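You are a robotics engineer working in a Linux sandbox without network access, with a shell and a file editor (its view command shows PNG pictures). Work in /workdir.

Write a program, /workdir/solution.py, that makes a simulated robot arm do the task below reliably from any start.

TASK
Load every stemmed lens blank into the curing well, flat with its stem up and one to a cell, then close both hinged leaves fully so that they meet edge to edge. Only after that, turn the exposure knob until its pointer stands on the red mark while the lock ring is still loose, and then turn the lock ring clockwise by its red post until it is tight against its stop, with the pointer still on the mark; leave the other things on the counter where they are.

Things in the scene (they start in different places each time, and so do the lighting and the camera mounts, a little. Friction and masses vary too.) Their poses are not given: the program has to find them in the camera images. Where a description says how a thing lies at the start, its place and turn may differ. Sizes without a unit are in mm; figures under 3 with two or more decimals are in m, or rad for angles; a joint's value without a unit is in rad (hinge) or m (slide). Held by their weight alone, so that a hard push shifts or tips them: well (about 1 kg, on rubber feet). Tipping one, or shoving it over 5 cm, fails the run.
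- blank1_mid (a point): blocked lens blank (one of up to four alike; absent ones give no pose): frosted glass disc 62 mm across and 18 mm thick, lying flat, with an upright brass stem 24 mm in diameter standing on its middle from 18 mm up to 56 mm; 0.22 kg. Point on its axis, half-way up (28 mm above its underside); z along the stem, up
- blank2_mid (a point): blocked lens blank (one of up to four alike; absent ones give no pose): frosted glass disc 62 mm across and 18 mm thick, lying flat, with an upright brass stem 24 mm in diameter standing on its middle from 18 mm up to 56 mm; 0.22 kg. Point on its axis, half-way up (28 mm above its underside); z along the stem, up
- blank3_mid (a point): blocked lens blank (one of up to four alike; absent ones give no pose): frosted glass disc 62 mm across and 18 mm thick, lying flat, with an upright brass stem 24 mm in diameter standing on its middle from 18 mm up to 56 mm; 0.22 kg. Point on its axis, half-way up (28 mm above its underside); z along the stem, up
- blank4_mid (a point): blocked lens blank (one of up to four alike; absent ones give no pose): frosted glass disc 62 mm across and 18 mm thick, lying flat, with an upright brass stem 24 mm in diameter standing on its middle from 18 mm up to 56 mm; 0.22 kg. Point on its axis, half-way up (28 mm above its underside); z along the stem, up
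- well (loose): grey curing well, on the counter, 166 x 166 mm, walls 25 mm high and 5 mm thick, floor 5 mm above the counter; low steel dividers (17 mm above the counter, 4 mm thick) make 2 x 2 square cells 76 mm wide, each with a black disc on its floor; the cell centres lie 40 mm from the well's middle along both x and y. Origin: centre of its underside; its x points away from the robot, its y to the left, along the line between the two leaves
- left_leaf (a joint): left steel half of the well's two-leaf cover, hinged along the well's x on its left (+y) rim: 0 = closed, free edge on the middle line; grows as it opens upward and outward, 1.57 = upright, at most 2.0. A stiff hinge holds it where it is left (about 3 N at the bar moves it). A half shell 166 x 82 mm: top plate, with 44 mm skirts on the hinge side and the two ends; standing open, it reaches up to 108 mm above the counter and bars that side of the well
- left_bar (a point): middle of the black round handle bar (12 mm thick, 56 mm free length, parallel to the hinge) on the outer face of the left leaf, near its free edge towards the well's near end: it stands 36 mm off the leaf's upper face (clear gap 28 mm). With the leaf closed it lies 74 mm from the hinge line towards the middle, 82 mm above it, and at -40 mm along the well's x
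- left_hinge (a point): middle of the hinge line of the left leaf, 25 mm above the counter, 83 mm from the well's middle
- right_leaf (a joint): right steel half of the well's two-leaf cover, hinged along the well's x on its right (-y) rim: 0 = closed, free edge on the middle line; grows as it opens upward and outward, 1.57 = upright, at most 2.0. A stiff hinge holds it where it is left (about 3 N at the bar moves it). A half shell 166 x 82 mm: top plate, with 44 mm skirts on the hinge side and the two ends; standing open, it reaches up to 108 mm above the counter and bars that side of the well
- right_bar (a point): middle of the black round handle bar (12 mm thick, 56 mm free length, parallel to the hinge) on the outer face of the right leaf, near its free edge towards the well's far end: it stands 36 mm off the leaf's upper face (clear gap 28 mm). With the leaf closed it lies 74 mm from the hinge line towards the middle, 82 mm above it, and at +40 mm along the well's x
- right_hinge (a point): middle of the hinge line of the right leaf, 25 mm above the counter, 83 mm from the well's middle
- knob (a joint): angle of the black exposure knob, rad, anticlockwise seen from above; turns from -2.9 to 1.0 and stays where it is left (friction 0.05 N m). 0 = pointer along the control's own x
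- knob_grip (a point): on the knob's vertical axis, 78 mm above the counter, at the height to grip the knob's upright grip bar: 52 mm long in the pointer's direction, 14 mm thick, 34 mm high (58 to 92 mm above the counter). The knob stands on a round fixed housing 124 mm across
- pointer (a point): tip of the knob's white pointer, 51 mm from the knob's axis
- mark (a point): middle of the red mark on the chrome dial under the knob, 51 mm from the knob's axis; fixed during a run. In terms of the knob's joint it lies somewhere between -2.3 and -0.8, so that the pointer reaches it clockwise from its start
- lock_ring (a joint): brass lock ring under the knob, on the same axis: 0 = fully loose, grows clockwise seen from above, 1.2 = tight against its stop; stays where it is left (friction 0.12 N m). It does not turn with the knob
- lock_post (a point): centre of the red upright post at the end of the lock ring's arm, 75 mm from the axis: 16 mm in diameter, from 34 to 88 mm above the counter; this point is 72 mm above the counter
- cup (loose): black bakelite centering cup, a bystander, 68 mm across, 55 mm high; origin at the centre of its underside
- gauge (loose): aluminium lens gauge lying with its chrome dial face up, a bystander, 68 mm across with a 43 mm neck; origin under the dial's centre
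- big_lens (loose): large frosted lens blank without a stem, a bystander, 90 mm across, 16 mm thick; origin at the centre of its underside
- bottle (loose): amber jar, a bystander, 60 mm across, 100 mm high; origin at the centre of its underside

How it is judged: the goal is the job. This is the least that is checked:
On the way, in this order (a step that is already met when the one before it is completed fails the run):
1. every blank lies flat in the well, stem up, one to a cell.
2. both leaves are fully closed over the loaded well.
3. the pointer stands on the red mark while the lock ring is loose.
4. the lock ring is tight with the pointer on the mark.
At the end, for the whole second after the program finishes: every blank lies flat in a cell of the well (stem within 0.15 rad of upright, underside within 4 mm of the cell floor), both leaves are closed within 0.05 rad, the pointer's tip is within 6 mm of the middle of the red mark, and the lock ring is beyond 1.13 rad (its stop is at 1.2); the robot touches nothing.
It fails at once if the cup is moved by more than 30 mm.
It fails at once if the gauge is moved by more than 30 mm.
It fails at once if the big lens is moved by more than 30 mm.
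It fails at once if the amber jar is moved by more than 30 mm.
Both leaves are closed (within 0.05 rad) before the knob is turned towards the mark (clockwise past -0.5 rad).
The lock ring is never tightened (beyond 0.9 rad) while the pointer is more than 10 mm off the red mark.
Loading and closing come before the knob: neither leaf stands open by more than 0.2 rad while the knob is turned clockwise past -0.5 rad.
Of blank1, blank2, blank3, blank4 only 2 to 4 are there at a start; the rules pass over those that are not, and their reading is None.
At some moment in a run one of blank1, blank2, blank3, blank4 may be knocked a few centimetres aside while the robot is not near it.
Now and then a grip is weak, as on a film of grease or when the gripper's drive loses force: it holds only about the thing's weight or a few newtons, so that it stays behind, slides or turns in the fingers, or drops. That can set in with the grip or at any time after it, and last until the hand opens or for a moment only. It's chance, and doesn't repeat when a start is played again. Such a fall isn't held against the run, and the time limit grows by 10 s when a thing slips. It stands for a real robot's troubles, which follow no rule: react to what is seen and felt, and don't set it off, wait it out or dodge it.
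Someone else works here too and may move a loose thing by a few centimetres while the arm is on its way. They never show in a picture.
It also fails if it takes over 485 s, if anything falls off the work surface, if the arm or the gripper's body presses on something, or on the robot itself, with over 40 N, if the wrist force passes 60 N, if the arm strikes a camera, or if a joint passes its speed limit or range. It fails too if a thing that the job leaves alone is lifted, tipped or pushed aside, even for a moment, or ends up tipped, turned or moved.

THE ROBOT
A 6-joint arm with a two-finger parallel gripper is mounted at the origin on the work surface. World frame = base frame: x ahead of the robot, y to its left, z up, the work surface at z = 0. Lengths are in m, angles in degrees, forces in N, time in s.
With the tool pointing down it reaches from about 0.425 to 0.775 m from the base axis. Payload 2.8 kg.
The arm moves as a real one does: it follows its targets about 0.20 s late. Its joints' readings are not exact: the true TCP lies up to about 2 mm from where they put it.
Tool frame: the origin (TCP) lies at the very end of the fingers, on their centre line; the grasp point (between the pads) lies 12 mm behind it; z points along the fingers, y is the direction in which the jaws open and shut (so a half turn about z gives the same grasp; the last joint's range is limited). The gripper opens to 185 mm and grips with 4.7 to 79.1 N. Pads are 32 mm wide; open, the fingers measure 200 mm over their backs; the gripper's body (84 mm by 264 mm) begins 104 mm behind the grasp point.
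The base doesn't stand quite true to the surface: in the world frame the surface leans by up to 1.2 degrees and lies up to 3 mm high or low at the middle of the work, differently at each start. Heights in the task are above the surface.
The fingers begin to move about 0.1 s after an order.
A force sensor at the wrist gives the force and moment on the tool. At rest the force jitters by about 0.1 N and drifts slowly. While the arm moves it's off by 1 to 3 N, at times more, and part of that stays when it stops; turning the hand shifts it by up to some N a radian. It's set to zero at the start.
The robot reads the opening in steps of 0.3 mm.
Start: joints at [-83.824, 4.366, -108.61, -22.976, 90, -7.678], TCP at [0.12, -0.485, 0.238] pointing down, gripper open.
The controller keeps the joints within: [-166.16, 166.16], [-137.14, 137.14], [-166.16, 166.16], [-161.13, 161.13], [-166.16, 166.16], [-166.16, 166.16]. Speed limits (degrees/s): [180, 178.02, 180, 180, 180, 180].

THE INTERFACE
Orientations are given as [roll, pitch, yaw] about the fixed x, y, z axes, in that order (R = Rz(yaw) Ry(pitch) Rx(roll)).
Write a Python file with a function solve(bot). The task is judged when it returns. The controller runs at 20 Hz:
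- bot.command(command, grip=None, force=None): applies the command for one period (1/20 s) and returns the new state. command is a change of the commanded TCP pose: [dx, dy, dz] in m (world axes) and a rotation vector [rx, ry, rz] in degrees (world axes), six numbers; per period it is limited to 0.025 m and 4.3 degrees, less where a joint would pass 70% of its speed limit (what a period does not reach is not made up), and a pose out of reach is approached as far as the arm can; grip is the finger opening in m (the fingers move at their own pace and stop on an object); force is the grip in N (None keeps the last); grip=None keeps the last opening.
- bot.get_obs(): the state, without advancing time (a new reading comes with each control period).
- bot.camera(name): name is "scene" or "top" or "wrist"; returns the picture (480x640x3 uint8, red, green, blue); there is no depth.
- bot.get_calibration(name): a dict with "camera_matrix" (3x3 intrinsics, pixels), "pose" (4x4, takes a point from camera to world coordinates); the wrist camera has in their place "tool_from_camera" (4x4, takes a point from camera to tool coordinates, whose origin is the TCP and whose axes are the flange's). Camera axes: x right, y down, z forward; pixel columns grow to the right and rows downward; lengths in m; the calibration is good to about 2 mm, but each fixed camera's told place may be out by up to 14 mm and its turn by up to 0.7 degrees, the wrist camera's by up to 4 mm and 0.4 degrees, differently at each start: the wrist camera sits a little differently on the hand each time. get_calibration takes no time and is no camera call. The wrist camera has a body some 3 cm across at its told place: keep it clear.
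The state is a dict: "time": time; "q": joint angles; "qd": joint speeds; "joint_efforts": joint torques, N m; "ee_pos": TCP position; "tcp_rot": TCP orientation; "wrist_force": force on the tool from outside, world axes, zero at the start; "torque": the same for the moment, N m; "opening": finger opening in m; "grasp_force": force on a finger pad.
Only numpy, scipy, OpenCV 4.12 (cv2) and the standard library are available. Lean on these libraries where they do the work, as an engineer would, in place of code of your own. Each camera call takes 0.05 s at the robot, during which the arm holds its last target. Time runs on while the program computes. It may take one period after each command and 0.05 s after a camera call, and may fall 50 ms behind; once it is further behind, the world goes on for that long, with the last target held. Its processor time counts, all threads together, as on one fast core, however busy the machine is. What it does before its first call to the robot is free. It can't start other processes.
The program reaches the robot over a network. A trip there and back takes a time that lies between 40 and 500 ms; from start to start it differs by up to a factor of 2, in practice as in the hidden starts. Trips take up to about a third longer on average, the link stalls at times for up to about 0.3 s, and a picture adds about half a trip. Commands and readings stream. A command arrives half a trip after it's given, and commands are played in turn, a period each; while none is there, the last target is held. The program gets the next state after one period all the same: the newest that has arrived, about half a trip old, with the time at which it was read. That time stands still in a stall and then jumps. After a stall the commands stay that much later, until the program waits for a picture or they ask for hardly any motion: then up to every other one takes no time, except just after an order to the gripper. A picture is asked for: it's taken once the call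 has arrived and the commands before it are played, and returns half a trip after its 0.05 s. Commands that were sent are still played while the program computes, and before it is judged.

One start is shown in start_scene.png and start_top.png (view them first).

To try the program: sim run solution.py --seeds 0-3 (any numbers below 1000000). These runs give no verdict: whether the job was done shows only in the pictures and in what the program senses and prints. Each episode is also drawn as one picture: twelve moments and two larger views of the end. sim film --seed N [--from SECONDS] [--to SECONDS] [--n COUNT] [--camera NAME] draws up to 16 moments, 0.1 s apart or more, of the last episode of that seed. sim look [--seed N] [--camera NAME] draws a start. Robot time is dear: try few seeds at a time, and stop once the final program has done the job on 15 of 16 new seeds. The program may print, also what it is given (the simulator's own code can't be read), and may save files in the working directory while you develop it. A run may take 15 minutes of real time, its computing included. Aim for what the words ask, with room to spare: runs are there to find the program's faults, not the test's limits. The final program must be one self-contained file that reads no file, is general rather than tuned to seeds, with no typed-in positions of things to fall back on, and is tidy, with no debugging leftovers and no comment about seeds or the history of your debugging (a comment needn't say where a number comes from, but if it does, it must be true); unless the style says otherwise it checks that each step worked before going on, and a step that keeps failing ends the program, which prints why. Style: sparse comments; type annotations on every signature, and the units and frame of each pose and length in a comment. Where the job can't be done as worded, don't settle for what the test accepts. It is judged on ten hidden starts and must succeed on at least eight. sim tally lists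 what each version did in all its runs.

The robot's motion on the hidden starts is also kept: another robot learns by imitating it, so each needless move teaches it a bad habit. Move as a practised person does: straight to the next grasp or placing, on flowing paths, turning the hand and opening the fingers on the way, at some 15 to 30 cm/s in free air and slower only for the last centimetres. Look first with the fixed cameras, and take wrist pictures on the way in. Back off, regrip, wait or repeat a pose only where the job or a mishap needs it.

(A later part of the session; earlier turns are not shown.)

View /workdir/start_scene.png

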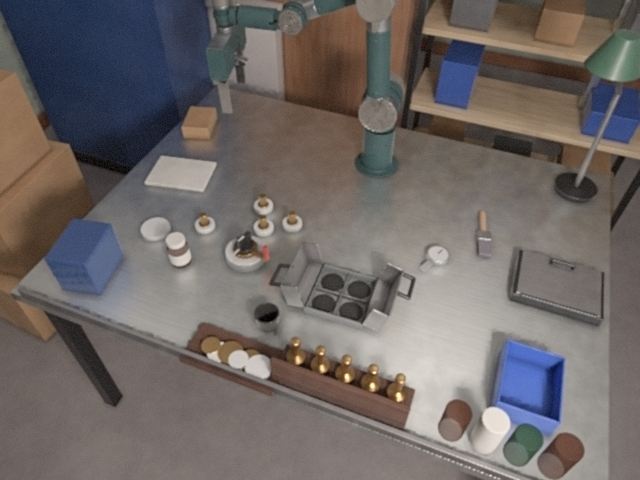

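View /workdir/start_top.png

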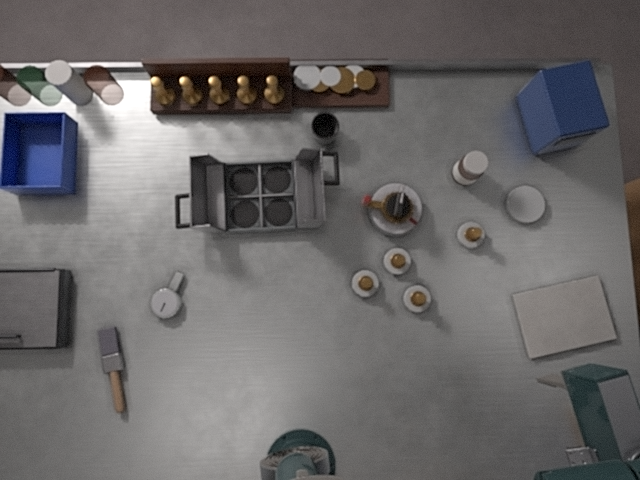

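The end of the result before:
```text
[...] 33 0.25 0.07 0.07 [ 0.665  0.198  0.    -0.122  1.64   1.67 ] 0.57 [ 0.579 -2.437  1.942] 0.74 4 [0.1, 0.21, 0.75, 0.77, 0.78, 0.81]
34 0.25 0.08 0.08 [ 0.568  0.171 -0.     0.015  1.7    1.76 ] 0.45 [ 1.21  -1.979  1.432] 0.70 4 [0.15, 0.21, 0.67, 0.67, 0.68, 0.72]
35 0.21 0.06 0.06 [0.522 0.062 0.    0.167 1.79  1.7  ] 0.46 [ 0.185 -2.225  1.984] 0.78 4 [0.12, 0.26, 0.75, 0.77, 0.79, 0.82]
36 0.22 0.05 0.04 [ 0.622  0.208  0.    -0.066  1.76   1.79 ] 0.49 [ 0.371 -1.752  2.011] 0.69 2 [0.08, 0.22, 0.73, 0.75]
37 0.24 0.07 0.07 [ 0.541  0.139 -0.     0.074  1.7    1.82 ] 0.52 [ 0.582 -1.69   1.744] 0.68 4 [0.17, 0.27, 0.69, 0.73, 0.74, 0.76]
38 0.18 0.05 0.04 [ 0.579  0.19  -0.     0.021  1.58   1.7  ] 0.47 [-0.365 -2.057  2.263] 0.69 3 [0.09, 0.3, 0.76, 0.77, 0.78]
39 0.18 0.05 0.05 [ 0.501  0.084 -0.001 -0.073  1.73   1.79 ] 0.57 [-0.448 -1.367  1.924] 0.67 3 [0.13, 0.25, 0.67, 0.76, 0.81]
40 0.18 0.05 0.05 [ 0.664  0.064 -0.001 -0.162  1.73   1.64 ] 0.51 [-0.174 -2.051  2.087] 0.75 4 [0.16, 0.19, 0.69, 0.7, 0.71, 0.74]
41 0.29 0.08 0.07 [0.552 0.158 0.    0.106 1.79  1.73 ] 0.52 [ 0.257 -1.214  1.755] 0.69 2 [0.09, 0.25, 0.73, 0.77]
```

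```bash
cd /workdir; sim run dev.py --seeds 0; python3 show.py $(ls -t data/r_*|head -1)
```

View /workdir/m.png

View /workdir/m2.png

```text
seed 0: ran (81.6 s, 0.94 s of it while the program computed)
  peaks (forces smoothed over 0.04 s; joint_speed as a share of its limit): {'wrist_N': 37.87, 'joint_speed': 0.42}; upsets: ['blank2 knocked at 52.2 s']
  printed:
    the pointer is not on the mark yet
    the lock ring is not tight yet
    the lock ring is not tight yet
    the lock ring is not tight yet
    the lock ring is not tight yet
    stopped: the lock ring could not be tightened
    data/r_93418.pkl
seed 0 drawn, picture: /workdir/pics/film_3_0.png
1 run
#0 wrist __init__ t=0.45 [ 0.1197 -0.485   0.2377] yaw -76.1 open 0.1847 qd 0.2 [ 0.1 -0.   0.1]
       calibrate_wrist [-0.0024  0.0014 -0.0024 -0.0057] 0.97
#1 top __init__ t=1.19 [ 0.1197 -0.485   0.2377] yaw -76.1 open 0.1847 qd 0.1 [-0.1 -0.1  0. ]
#2 wrist hover t=4.43 [ 0.3383 -0.2818  0.136 ] yaw -10.7 open 0.0440 qd 0.2 [-5.5 -2.  -0.1]
       fit_blank [ 0.3306 -0.2835 -0.0053  0.0014  0.0006] 0.76
#3 wrist load_blank t=9.88 [0.4824 0.2413 0.1646] yaw -10.7 open 0.0237 qd 0.4 [-5.4 -2.4 -2.1]
       fit_blank [0.4805 0.2436 0.1316 0.0521 0.0149] 0.68
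       fit_blank [0.4803 0.2438 0.1299 0.0528 0.0015] 0.64
       fit_blank [ 0.4784  0.2449  0.1194  0.0235 -0.009 ] 0.42
       fitted [ 0.5166  0.272   0.0033 -0.1763  1.6059  1.8279] 0.71
       fitted [ 0.5166  0.272   0.0045 -0.1735  1.5862  1.8166] 0.72
#4 wrist hover t=14.99 [ 0.5824 -0.2318  0.1327] yaw -9.9 open 0.0440 qd 0.3 [-5.4 -2.1  0. ]
       fit_blank [ 0.5753 -0.2349 -0.0036  0.0017  0.0015] 0.78
#5 wrist load_blank t=20.12 [0.4704 0.2383 0.1681] yaw -10.0 open 0.0237 qd 0.3 [-5.5 -2.1 -1.6]
       fit_blank [0.4681 0.2401 0.1371 0.0496 0.042 ] 0.65
       fit_blank [ 0.4676  0.2411  0.1314  0.0522 -0.0019] 0.76
       fit_blank [ 0.4666  0.2423  0.1228  0.0511 -0.0372] 0.53
       fitted [ 0.5162  0.2723  0.0046 -0.1756  1.5916  1.809 ] 0.74
       fitted [ 0.5162  0.2723  0.0045 -0.1756  1.5922  1.8091] 0.74
#6 wrist hover t=25.52 [ 0.4979 -0.2629  0.1314] yaw -10.0 open 0.0440 qd 0.2 [-5.4 -2.   0. ]
       fit_blank [ 0.4904 -0.2663 -0.0048  0.0011  0.0013] 0.75
#7 wrist load_blank t=30.85 [0.4697 0.2388 0.1684] yaw -10.1 open 0.0237 qd 0.4 [-5.3 -2.  -1.7]
       fit_blank [0.4678 0.2406 0.135  0.0374 0.0174] 0.68
       fit_blank [0.4674 0.2413 0.1326 0.0442 0.0026] 0.68
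       fit_blank [ 0.467   0.2419  0.1261  0.0365 -0.0353] 0.50
       fitted [ 0.5164  0.2726  0.0048 -0.1758  1.5908  1.808 ] 0.71
       fitted [ 0.5165  0.2726  0.0048 -0.1759  1.5897  1.8078] 0.72
#8 wrist hover t=35.04 [0.4971 0.1654 0.1376] yaw -10.1 open 0.0440 qd 0.2 [-5.3 -1.9  0. ]
       fitted [ 0.5163  0.2693  0.0046 -0.1753  1.6375  1.8085] 0.83
       fitted [ 0.5163  0.2693  0.0046 -0.1751  1.6462  1.8086] 0.83
       fit_blank [ 0.4723  0.2368  0.0098  0.     -0.001 ] 0.78
       fit_blank [0.5508 0.2217 0.0095 0.0021 0.0008] 0.77
       fit_blank [ 0.4866  0.3161  0.0115 -0.0002 -0.0003] 0.76
#9 wrist hover t=41.31 [0.4768 0.3872 0.1413] yaw -10.1 open 0.0281 qd 0.4 [-5.2 -2.1  0. ]
       fitted [ 0.5158  0.2837  0.0039 -0.1678  1.6035  0.0441] 0.61
       fitted [ 0.5161  0.2835  0.0038 -0.1641  1.6137  0.045 ] 0.66
#10 wrist hover t=47.19 [0.4977 0.176  0.1376] yaw -9.4 open 0.0281 qd 0.2 [-5.4 -1.9  0. ]
       fitted [ 0.5146  0.2805  0.0058 -0.159  -0.027   0.0879] 0.45
       fitted [ 0.5152  0.2807  0.0068 -0.1549 -0.0344  0.1018] 0.41
#11 wrist close_leaves t=50.25 [0.5535 0.2639 0.1033] yaw -8.9 open 0.0119 qd 0.2 [-5.6 -3.1 18.3]
       fitted [ 0.5132  0.2808  0.0058 -0.1503 -0.0378 -0.0122] 0.64
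#12 wrist hover t=53.39 [ 0.5383 -0.0878  0.1342] yaw 36.8 open 0.0359 qd 0.4 [-6.3 -6.2 -0.1]
       find_control [ 0.5483 -0.0776 -0.0029] 0.70
       fit_control [ 0.5484 -0.0779 -0.0042  0.6834 -2.1114  2.2693] 0.71
#13 wrist set_knob t=56.04 [ 0.5482 -0.0773  0.0636] yaw 28.4 open 0.0140 qd 1.1 [-29.8   3.4  23.3]
       fit_control [ 0.5487 -0.0756 -0.0026  0.5033 -2.1114  2.2566] 0.65
#14 wrist hover t=58.09 [ 0.527  -0.0883  0.1334] yaw 28.8 open 0.0359 qd 0.3 [-6.2 -5.5  0.1]
       find_control [ 0.5482 -0.0754 -0.0019] 0.68
       fit_control [ 0.5482 -0.0755 -0.0025  0.4746 -2.1098  2.2798] 0.72
#15 wrist set_knob t=62.76 [ 0.5502 -0.0744  0.0666] yaw -120.7 open 0.0147 qd 0.2 [ 36.3  -1.5 -17.7]
       fit_control [ 0.5488 -0.0764 -0.002  -2.0718 -2.1099  2.2242] 0.43
#16 wrist tighten_ring t=68.39 [ 0.5855 -0.0109  0.0649] yaw -122.4 open 0.0265 qd 0.5 [-16.5  -0.5  15.2]
       fit_control [ 0.5506 -0.074  -0.0024 -2.1174 -2.1201  1.1547] 0.71
#17 wrist tighten_ring t=72.10 [ 0.5866 -0.0084  0.0636] yaw -122.5 open 0.0256 qd 0.2 [-18.3  -3.3  13.3]
       fit_control [ 0.5508 -0.0739 -0.0024 -2.1113 -2.1167  1.16  ] 0.73
#18 wrist tighten_ring t=75.82 [ 0.5869 -0.0087  0.0638] yaw -122.5 open 0.0265 qd 0.2 [-17.9  -2.5  14. ]
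       fit_control [ 0.5508 -0.0739 -0.0023 -2.1179 -2.1198  1.1578] 0.72
#19 wrist tighten_ring t=79.67 [ 0.5867 -0.0084  0.0637] yaw -122.5 open 0.0259 qd 0.2 [-18.2  -3.   13.4]
       fit_control [ 0.5509 -0.0739 -0.0024 -2.1112 -2.1147  1.1612] 0.73
```

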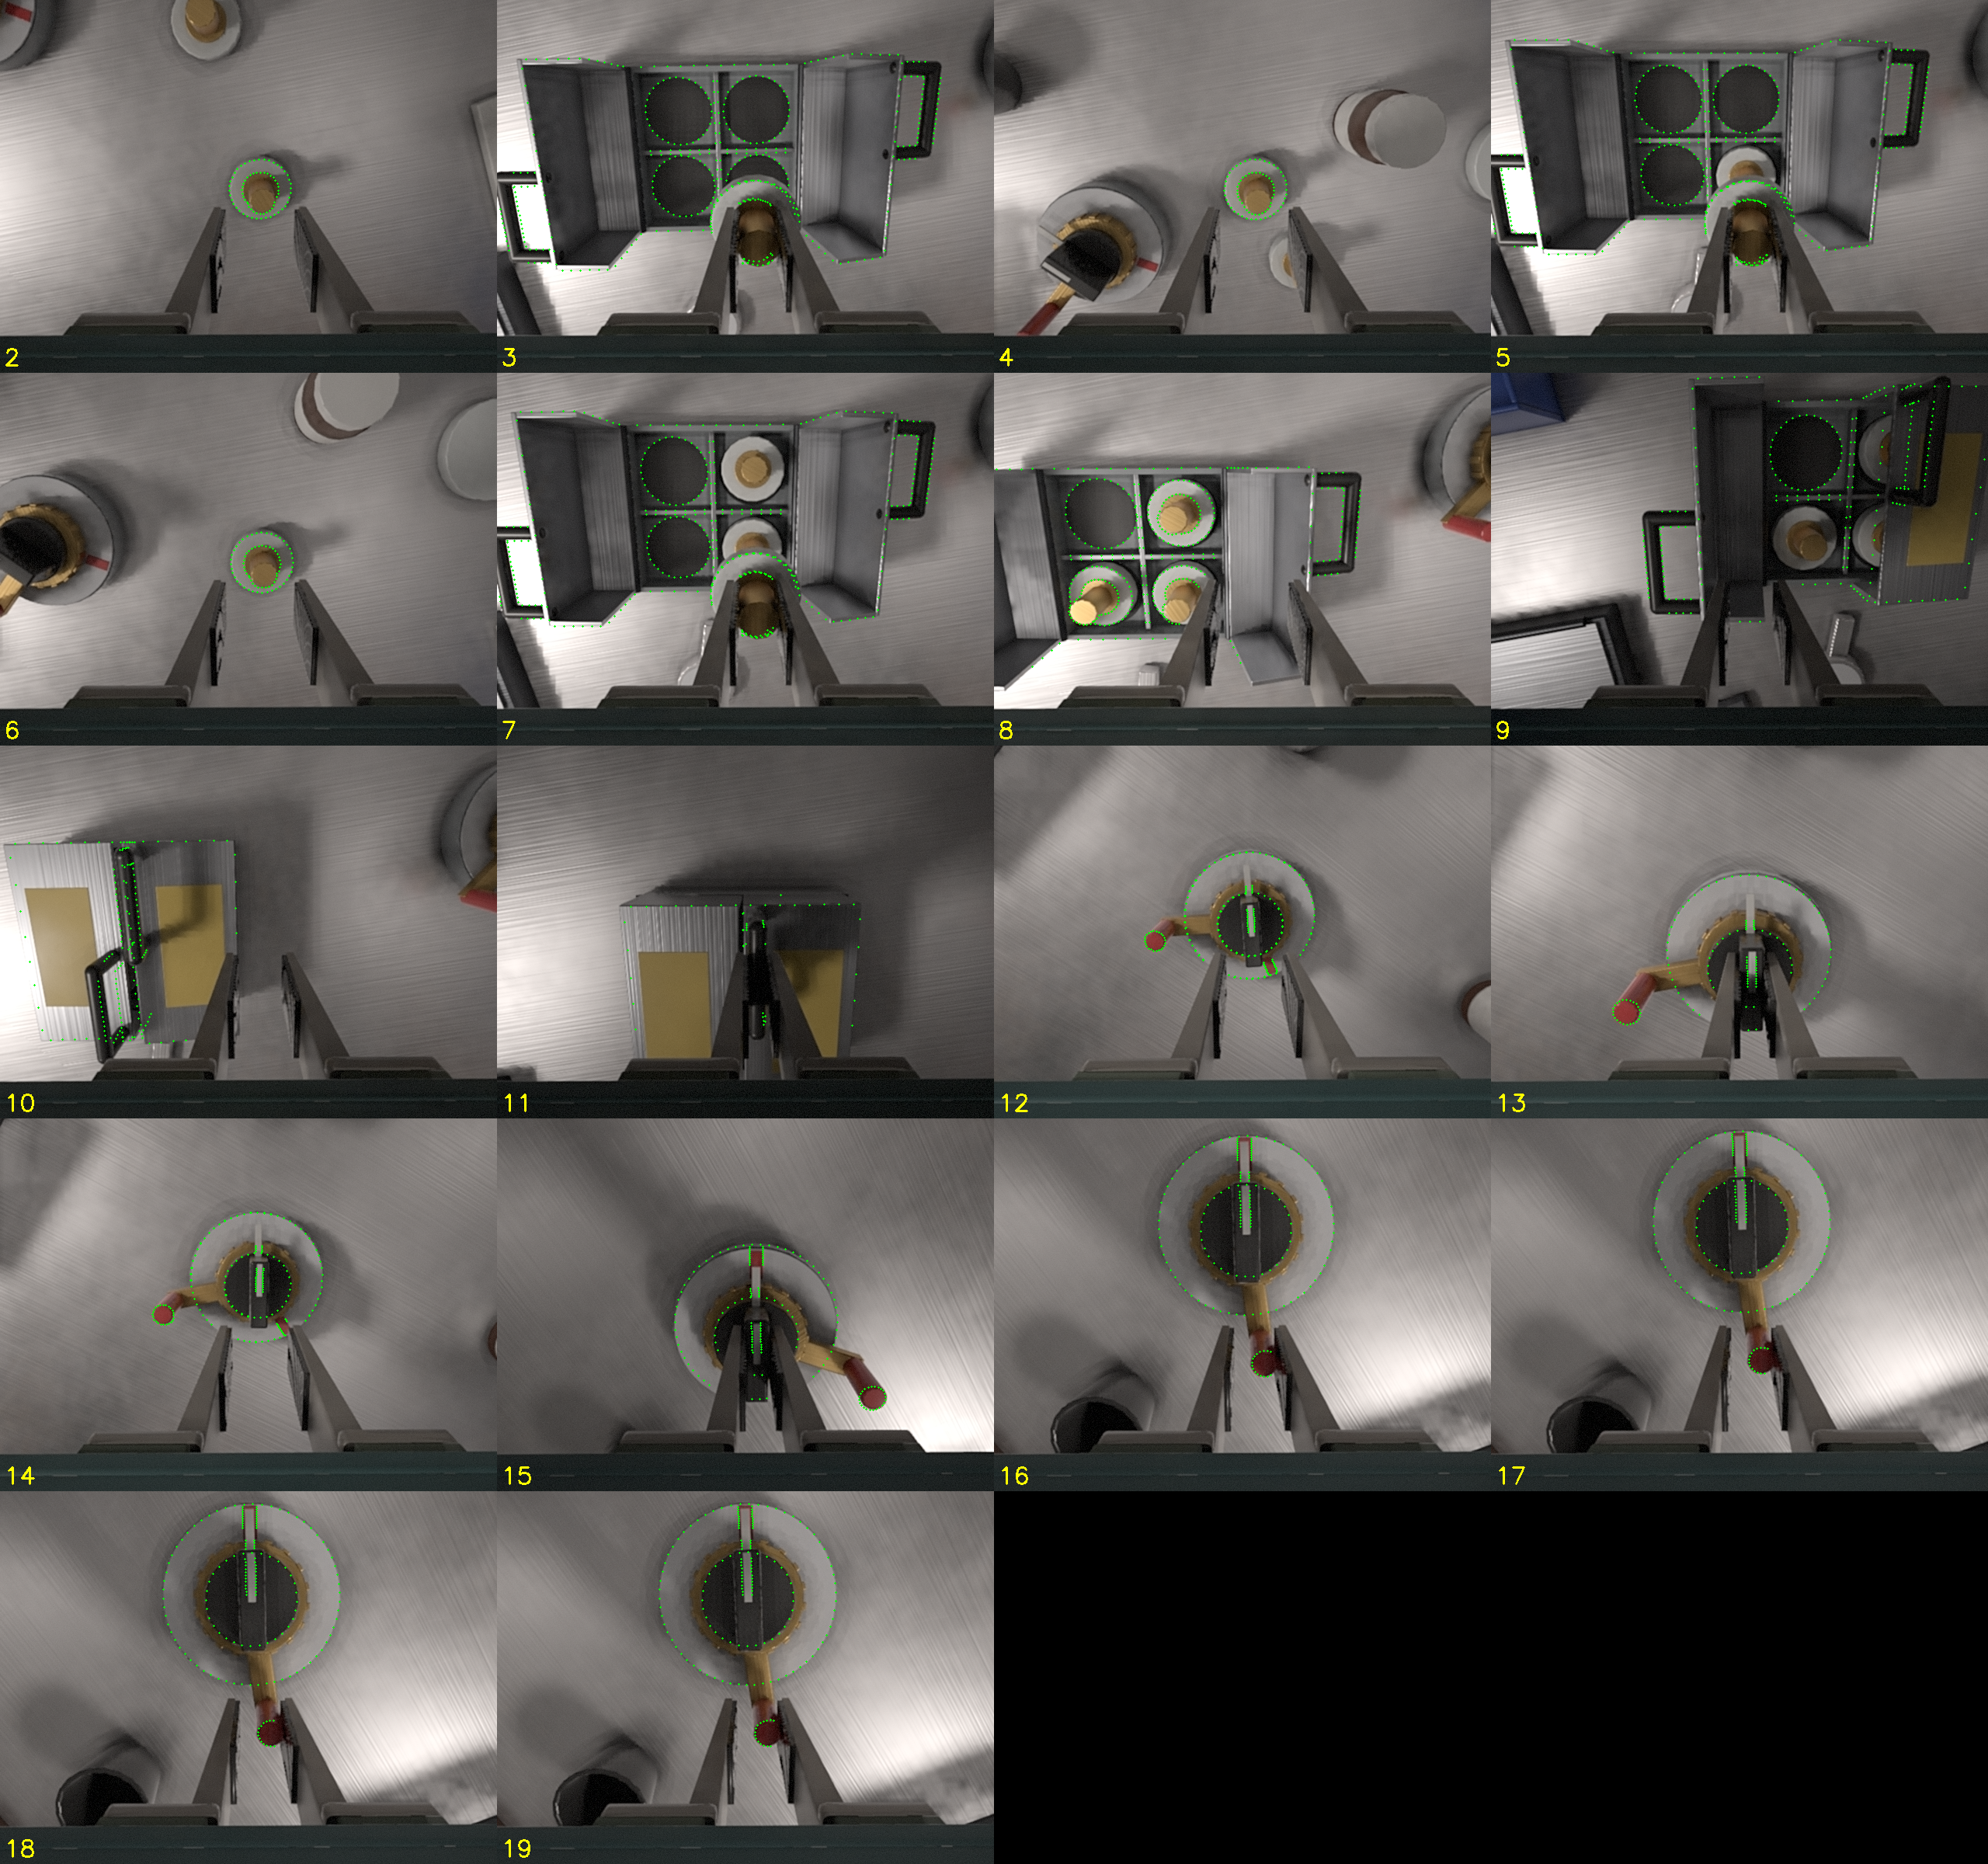

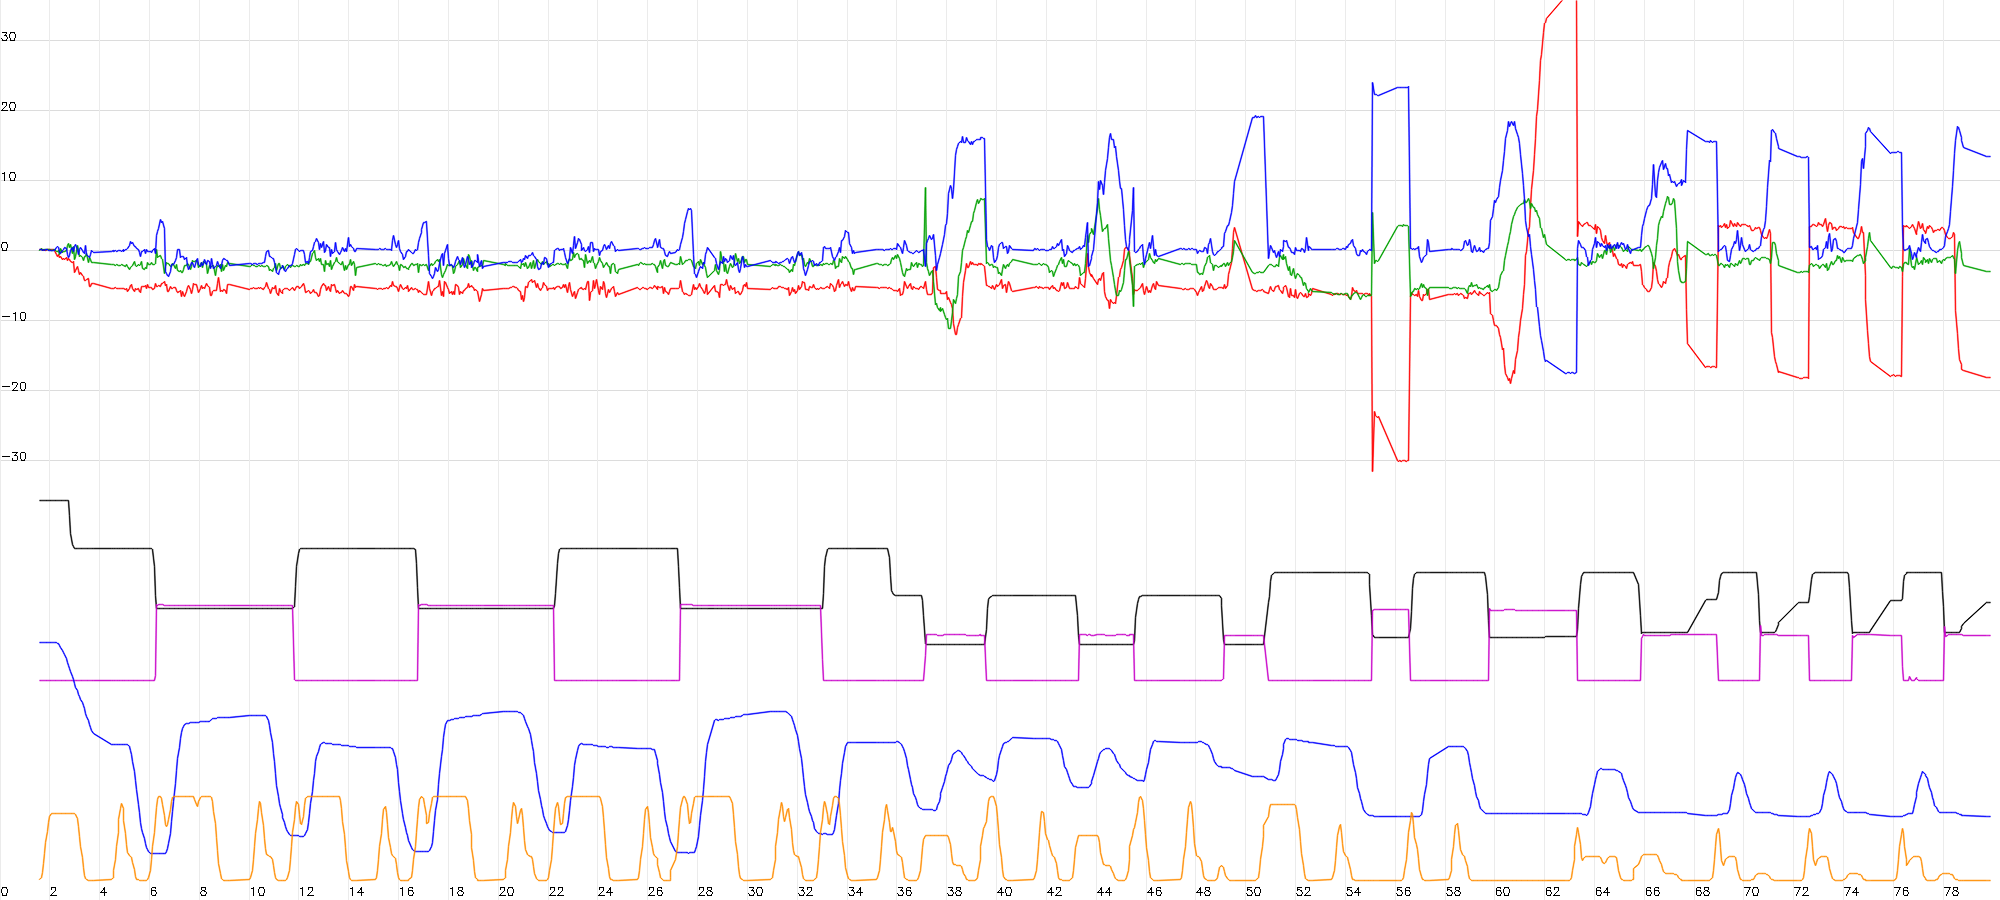

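```bash
cd /workdir; cat > t4.py <<'E'
from solution import *
import pickle
from scipy.signal import lsim
np.set_printoptions(precision=4,suppress=True,linewidth=200)
cal,shots,log=pickle.load(open('data/p1.pkl','rb'))
# lag: one stretch of commands without camera calls
ts=np.array([l[2]['time'] for l in log]);br=np.r_[0,np.where(np.diff(ts)>.4)[0]+1,len(log)]
for a,b in zip(br[:-1],br[1:]):
    c=np.array([l[0] for l in log[a:b]]);m=np.array([l[2]['ee_pos'] for l in log[a:b]]);t=ts[a:b]
    if np.linalg.norm(c[-1]-c[0])<.05: continue
    d=(c[-1]-c[0])/np.linalg.norm(c[-1]-c[0]);c=(c-c[0])@d;m=(m-m[0])@d;tt=np.arange(0,6,.005)
    def f(x): u=np.interp(tt-x[0],np.arange(len(c))*.05,c);return np.interp(t-t[0],tt,lsim(([1],[x[2]**2+1e-6,x[1],1]),u,tt)[1])-m
    r=least_squares(f,[.5,.1,.03],diff_step=.01);print(r.x,np.abs(r.fun).max())
R=pickle.load(open('data/r_93418.pkl','rb'));outs=[]
L=R['log'];t=np.array([l[2]['time'] for l in L]);k=np.searchsorted(t,5.2)
for l in L[k:k+30]: print(round(l[2]['time'],3),l[0][:3],l[2]['ee_pos'],l[2]['opening'],l[1])
for i,xo in((3,0),(5,0),(7,0)):
    n,im,o,_=R['shots'][i];tool=frame(o['ee_pos'],Rotation.from_euler('xyz',o['tcp_rot'],degrees=True).as_matrix())
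    v=View(im,R['cal']['wrist']['camera_matrix'],tool@R['camera']);p=tool@frame((0,0,.031),rot(np.pi))
    z=cv2.resize(im[210:370,250:410,::-1],None,fx=4,fy=4,interpolation=cv2.INTER_CUBIC)
    for u in v.project(placed(p,blank_edges(v,p))[:,:3]): cv2.circle(z,tuple(((u-(250,210))*4+2).astype(int).tolist()),2,(0,255,0),-1)
    outs.append(z)
cv2.imwrite('m.png',np.hstack(outs))
E
python3 t4.py
```

View /workdir/m.png

```text
[ 0.512   0.1171 -0.0191] 0.0011429737457606223
[0.4247 0.1959 0.1078] 0.0006654499287371551
[ 0.5262  0.1047 -0.0168] 0.001564031213810228
[0.5192 0.1115 0.0155] 0.0008985541979171685
[0.4734 0.155  0.0862] 0.0002460037348263626
5.242 [ 0.     0.    -0.004] [ 0.3383 -0.2819  0.1297] 0.043991999999999996 {}
5.283 [ 0.      0.     -0.0038] [ 0.3378 -0.2821  0.1255] 0.043991999999999996 {}
5.333 [ 0.     0.    -0.003] [ 0.337  -0.2826  0.1188] 0.043991999999999996 {}
5.392 [ 0.      0.     -0.0017] [ 0.3361 -0.2831  0.1086] 0.043991999999999996 {}
5.433 [ 0.      0.     -0.0006] [ 0.3354 -0.2832  0.0998] 0.043991999999999996 {}
5.475 [ 0.      0.     -0.0001] [ 0.3346 -0.283   0.0905] 0.043991999999999996 {}
5.542 [ 0.  0. -0.] [ 0.3335 -0.2824  0.0757] 0.043991999999999996 {}
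5.583 [0. 0. 0.] [ 0.3328 -0.2819  0.0674] 0.043991999999999996 {}
5.642 [0. 0. 0.] [ 0.3322 -0.2814  0.0576] 0.043991999999999996 {'grip': 0.0, 'force': 15.0}
5.683 [0. 0. 0.] [ 0.3319 -0.2812  0.0518] 0.043991999999999996 {}
5.717 [0. 0. 0.] [ 0.3318 -0.2811  0.0479] 0.043991999999999996 {}
5.783 [0. 0. 0.] [ 0.3319 -0.2812  0.0413] 0.043991999999999996 {}
5.842 [0. 0. 0.] [ 0.3319 -0.2812  0.0363] 0.043991999999999996 {}
5.892 [0. 0. 0.] [ 0.3318 -0.2811  0.0327] 0.043991999999999996 {}
5.933 [-0.      0.      0.0001] [ 0.3316 -0.281   0.0301] 0.043991999999999996 {}
5.975 [0.     0.     0.0005] [ 0.3315 -0.281   0.0283] 0.043991999999999996 {}
6.042 [0.     0.     0.0016] [ 0.3314 -0.2814  0.0267] 0.043991999999999996 {}
6.083 [0.     0.     0.0034] [ 0.3314 -0.2818  0.0263] 0.043991999999999996 {}
6.133 [0.     0.     0.0056] [ 0.3315 -0.2823  0.0262] 0.043368 {}
6.183 [0.     0.     0.0079] [ 0.3314 -0.2827  0.0262] 0.037752 {}
6.242 [0.     0.     0.0101] [ 0.3314 -0.2831  0.0262] 0.02808 {}
6.275 [0.     0.     0.0121] [ 0.3314 -0.2832  0.0263] 0.023712 {}
6.342 [0.     0.     0.0134] [ 0.3313 -0.2834  0.0263] 0.023712 {}
6.375 [0.     0.     0.0139] [ 0.3313 -0.2835  0.0262] 0.023712 {}
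6.442 [0.    0.    0.014] [ 0.3313 -0.2836  0.0262] 0.023712 {}
6.492 [0.0001 0.0002 0.0136] [ 0.3313 -0.2836  0.0262] 0.023712 {}
6.533 [0.0003 0.0009 0.0125] [ 0.3313 -0.2837  0.0262] 0.023712 {}
6.583 [0.0008 0.0026 0.0105] [ 0.331  -0.2835  0.0263] 0.023712 {}
6.642 [0.0014 0.0049 0.0078] [ 0.3294 -0.2818  0.0265] 0.023712 {}
6.692 [0.0022 0.007  0.005 ] [ 0.3279 -0.28    0.0283] 0.023712 {}
```

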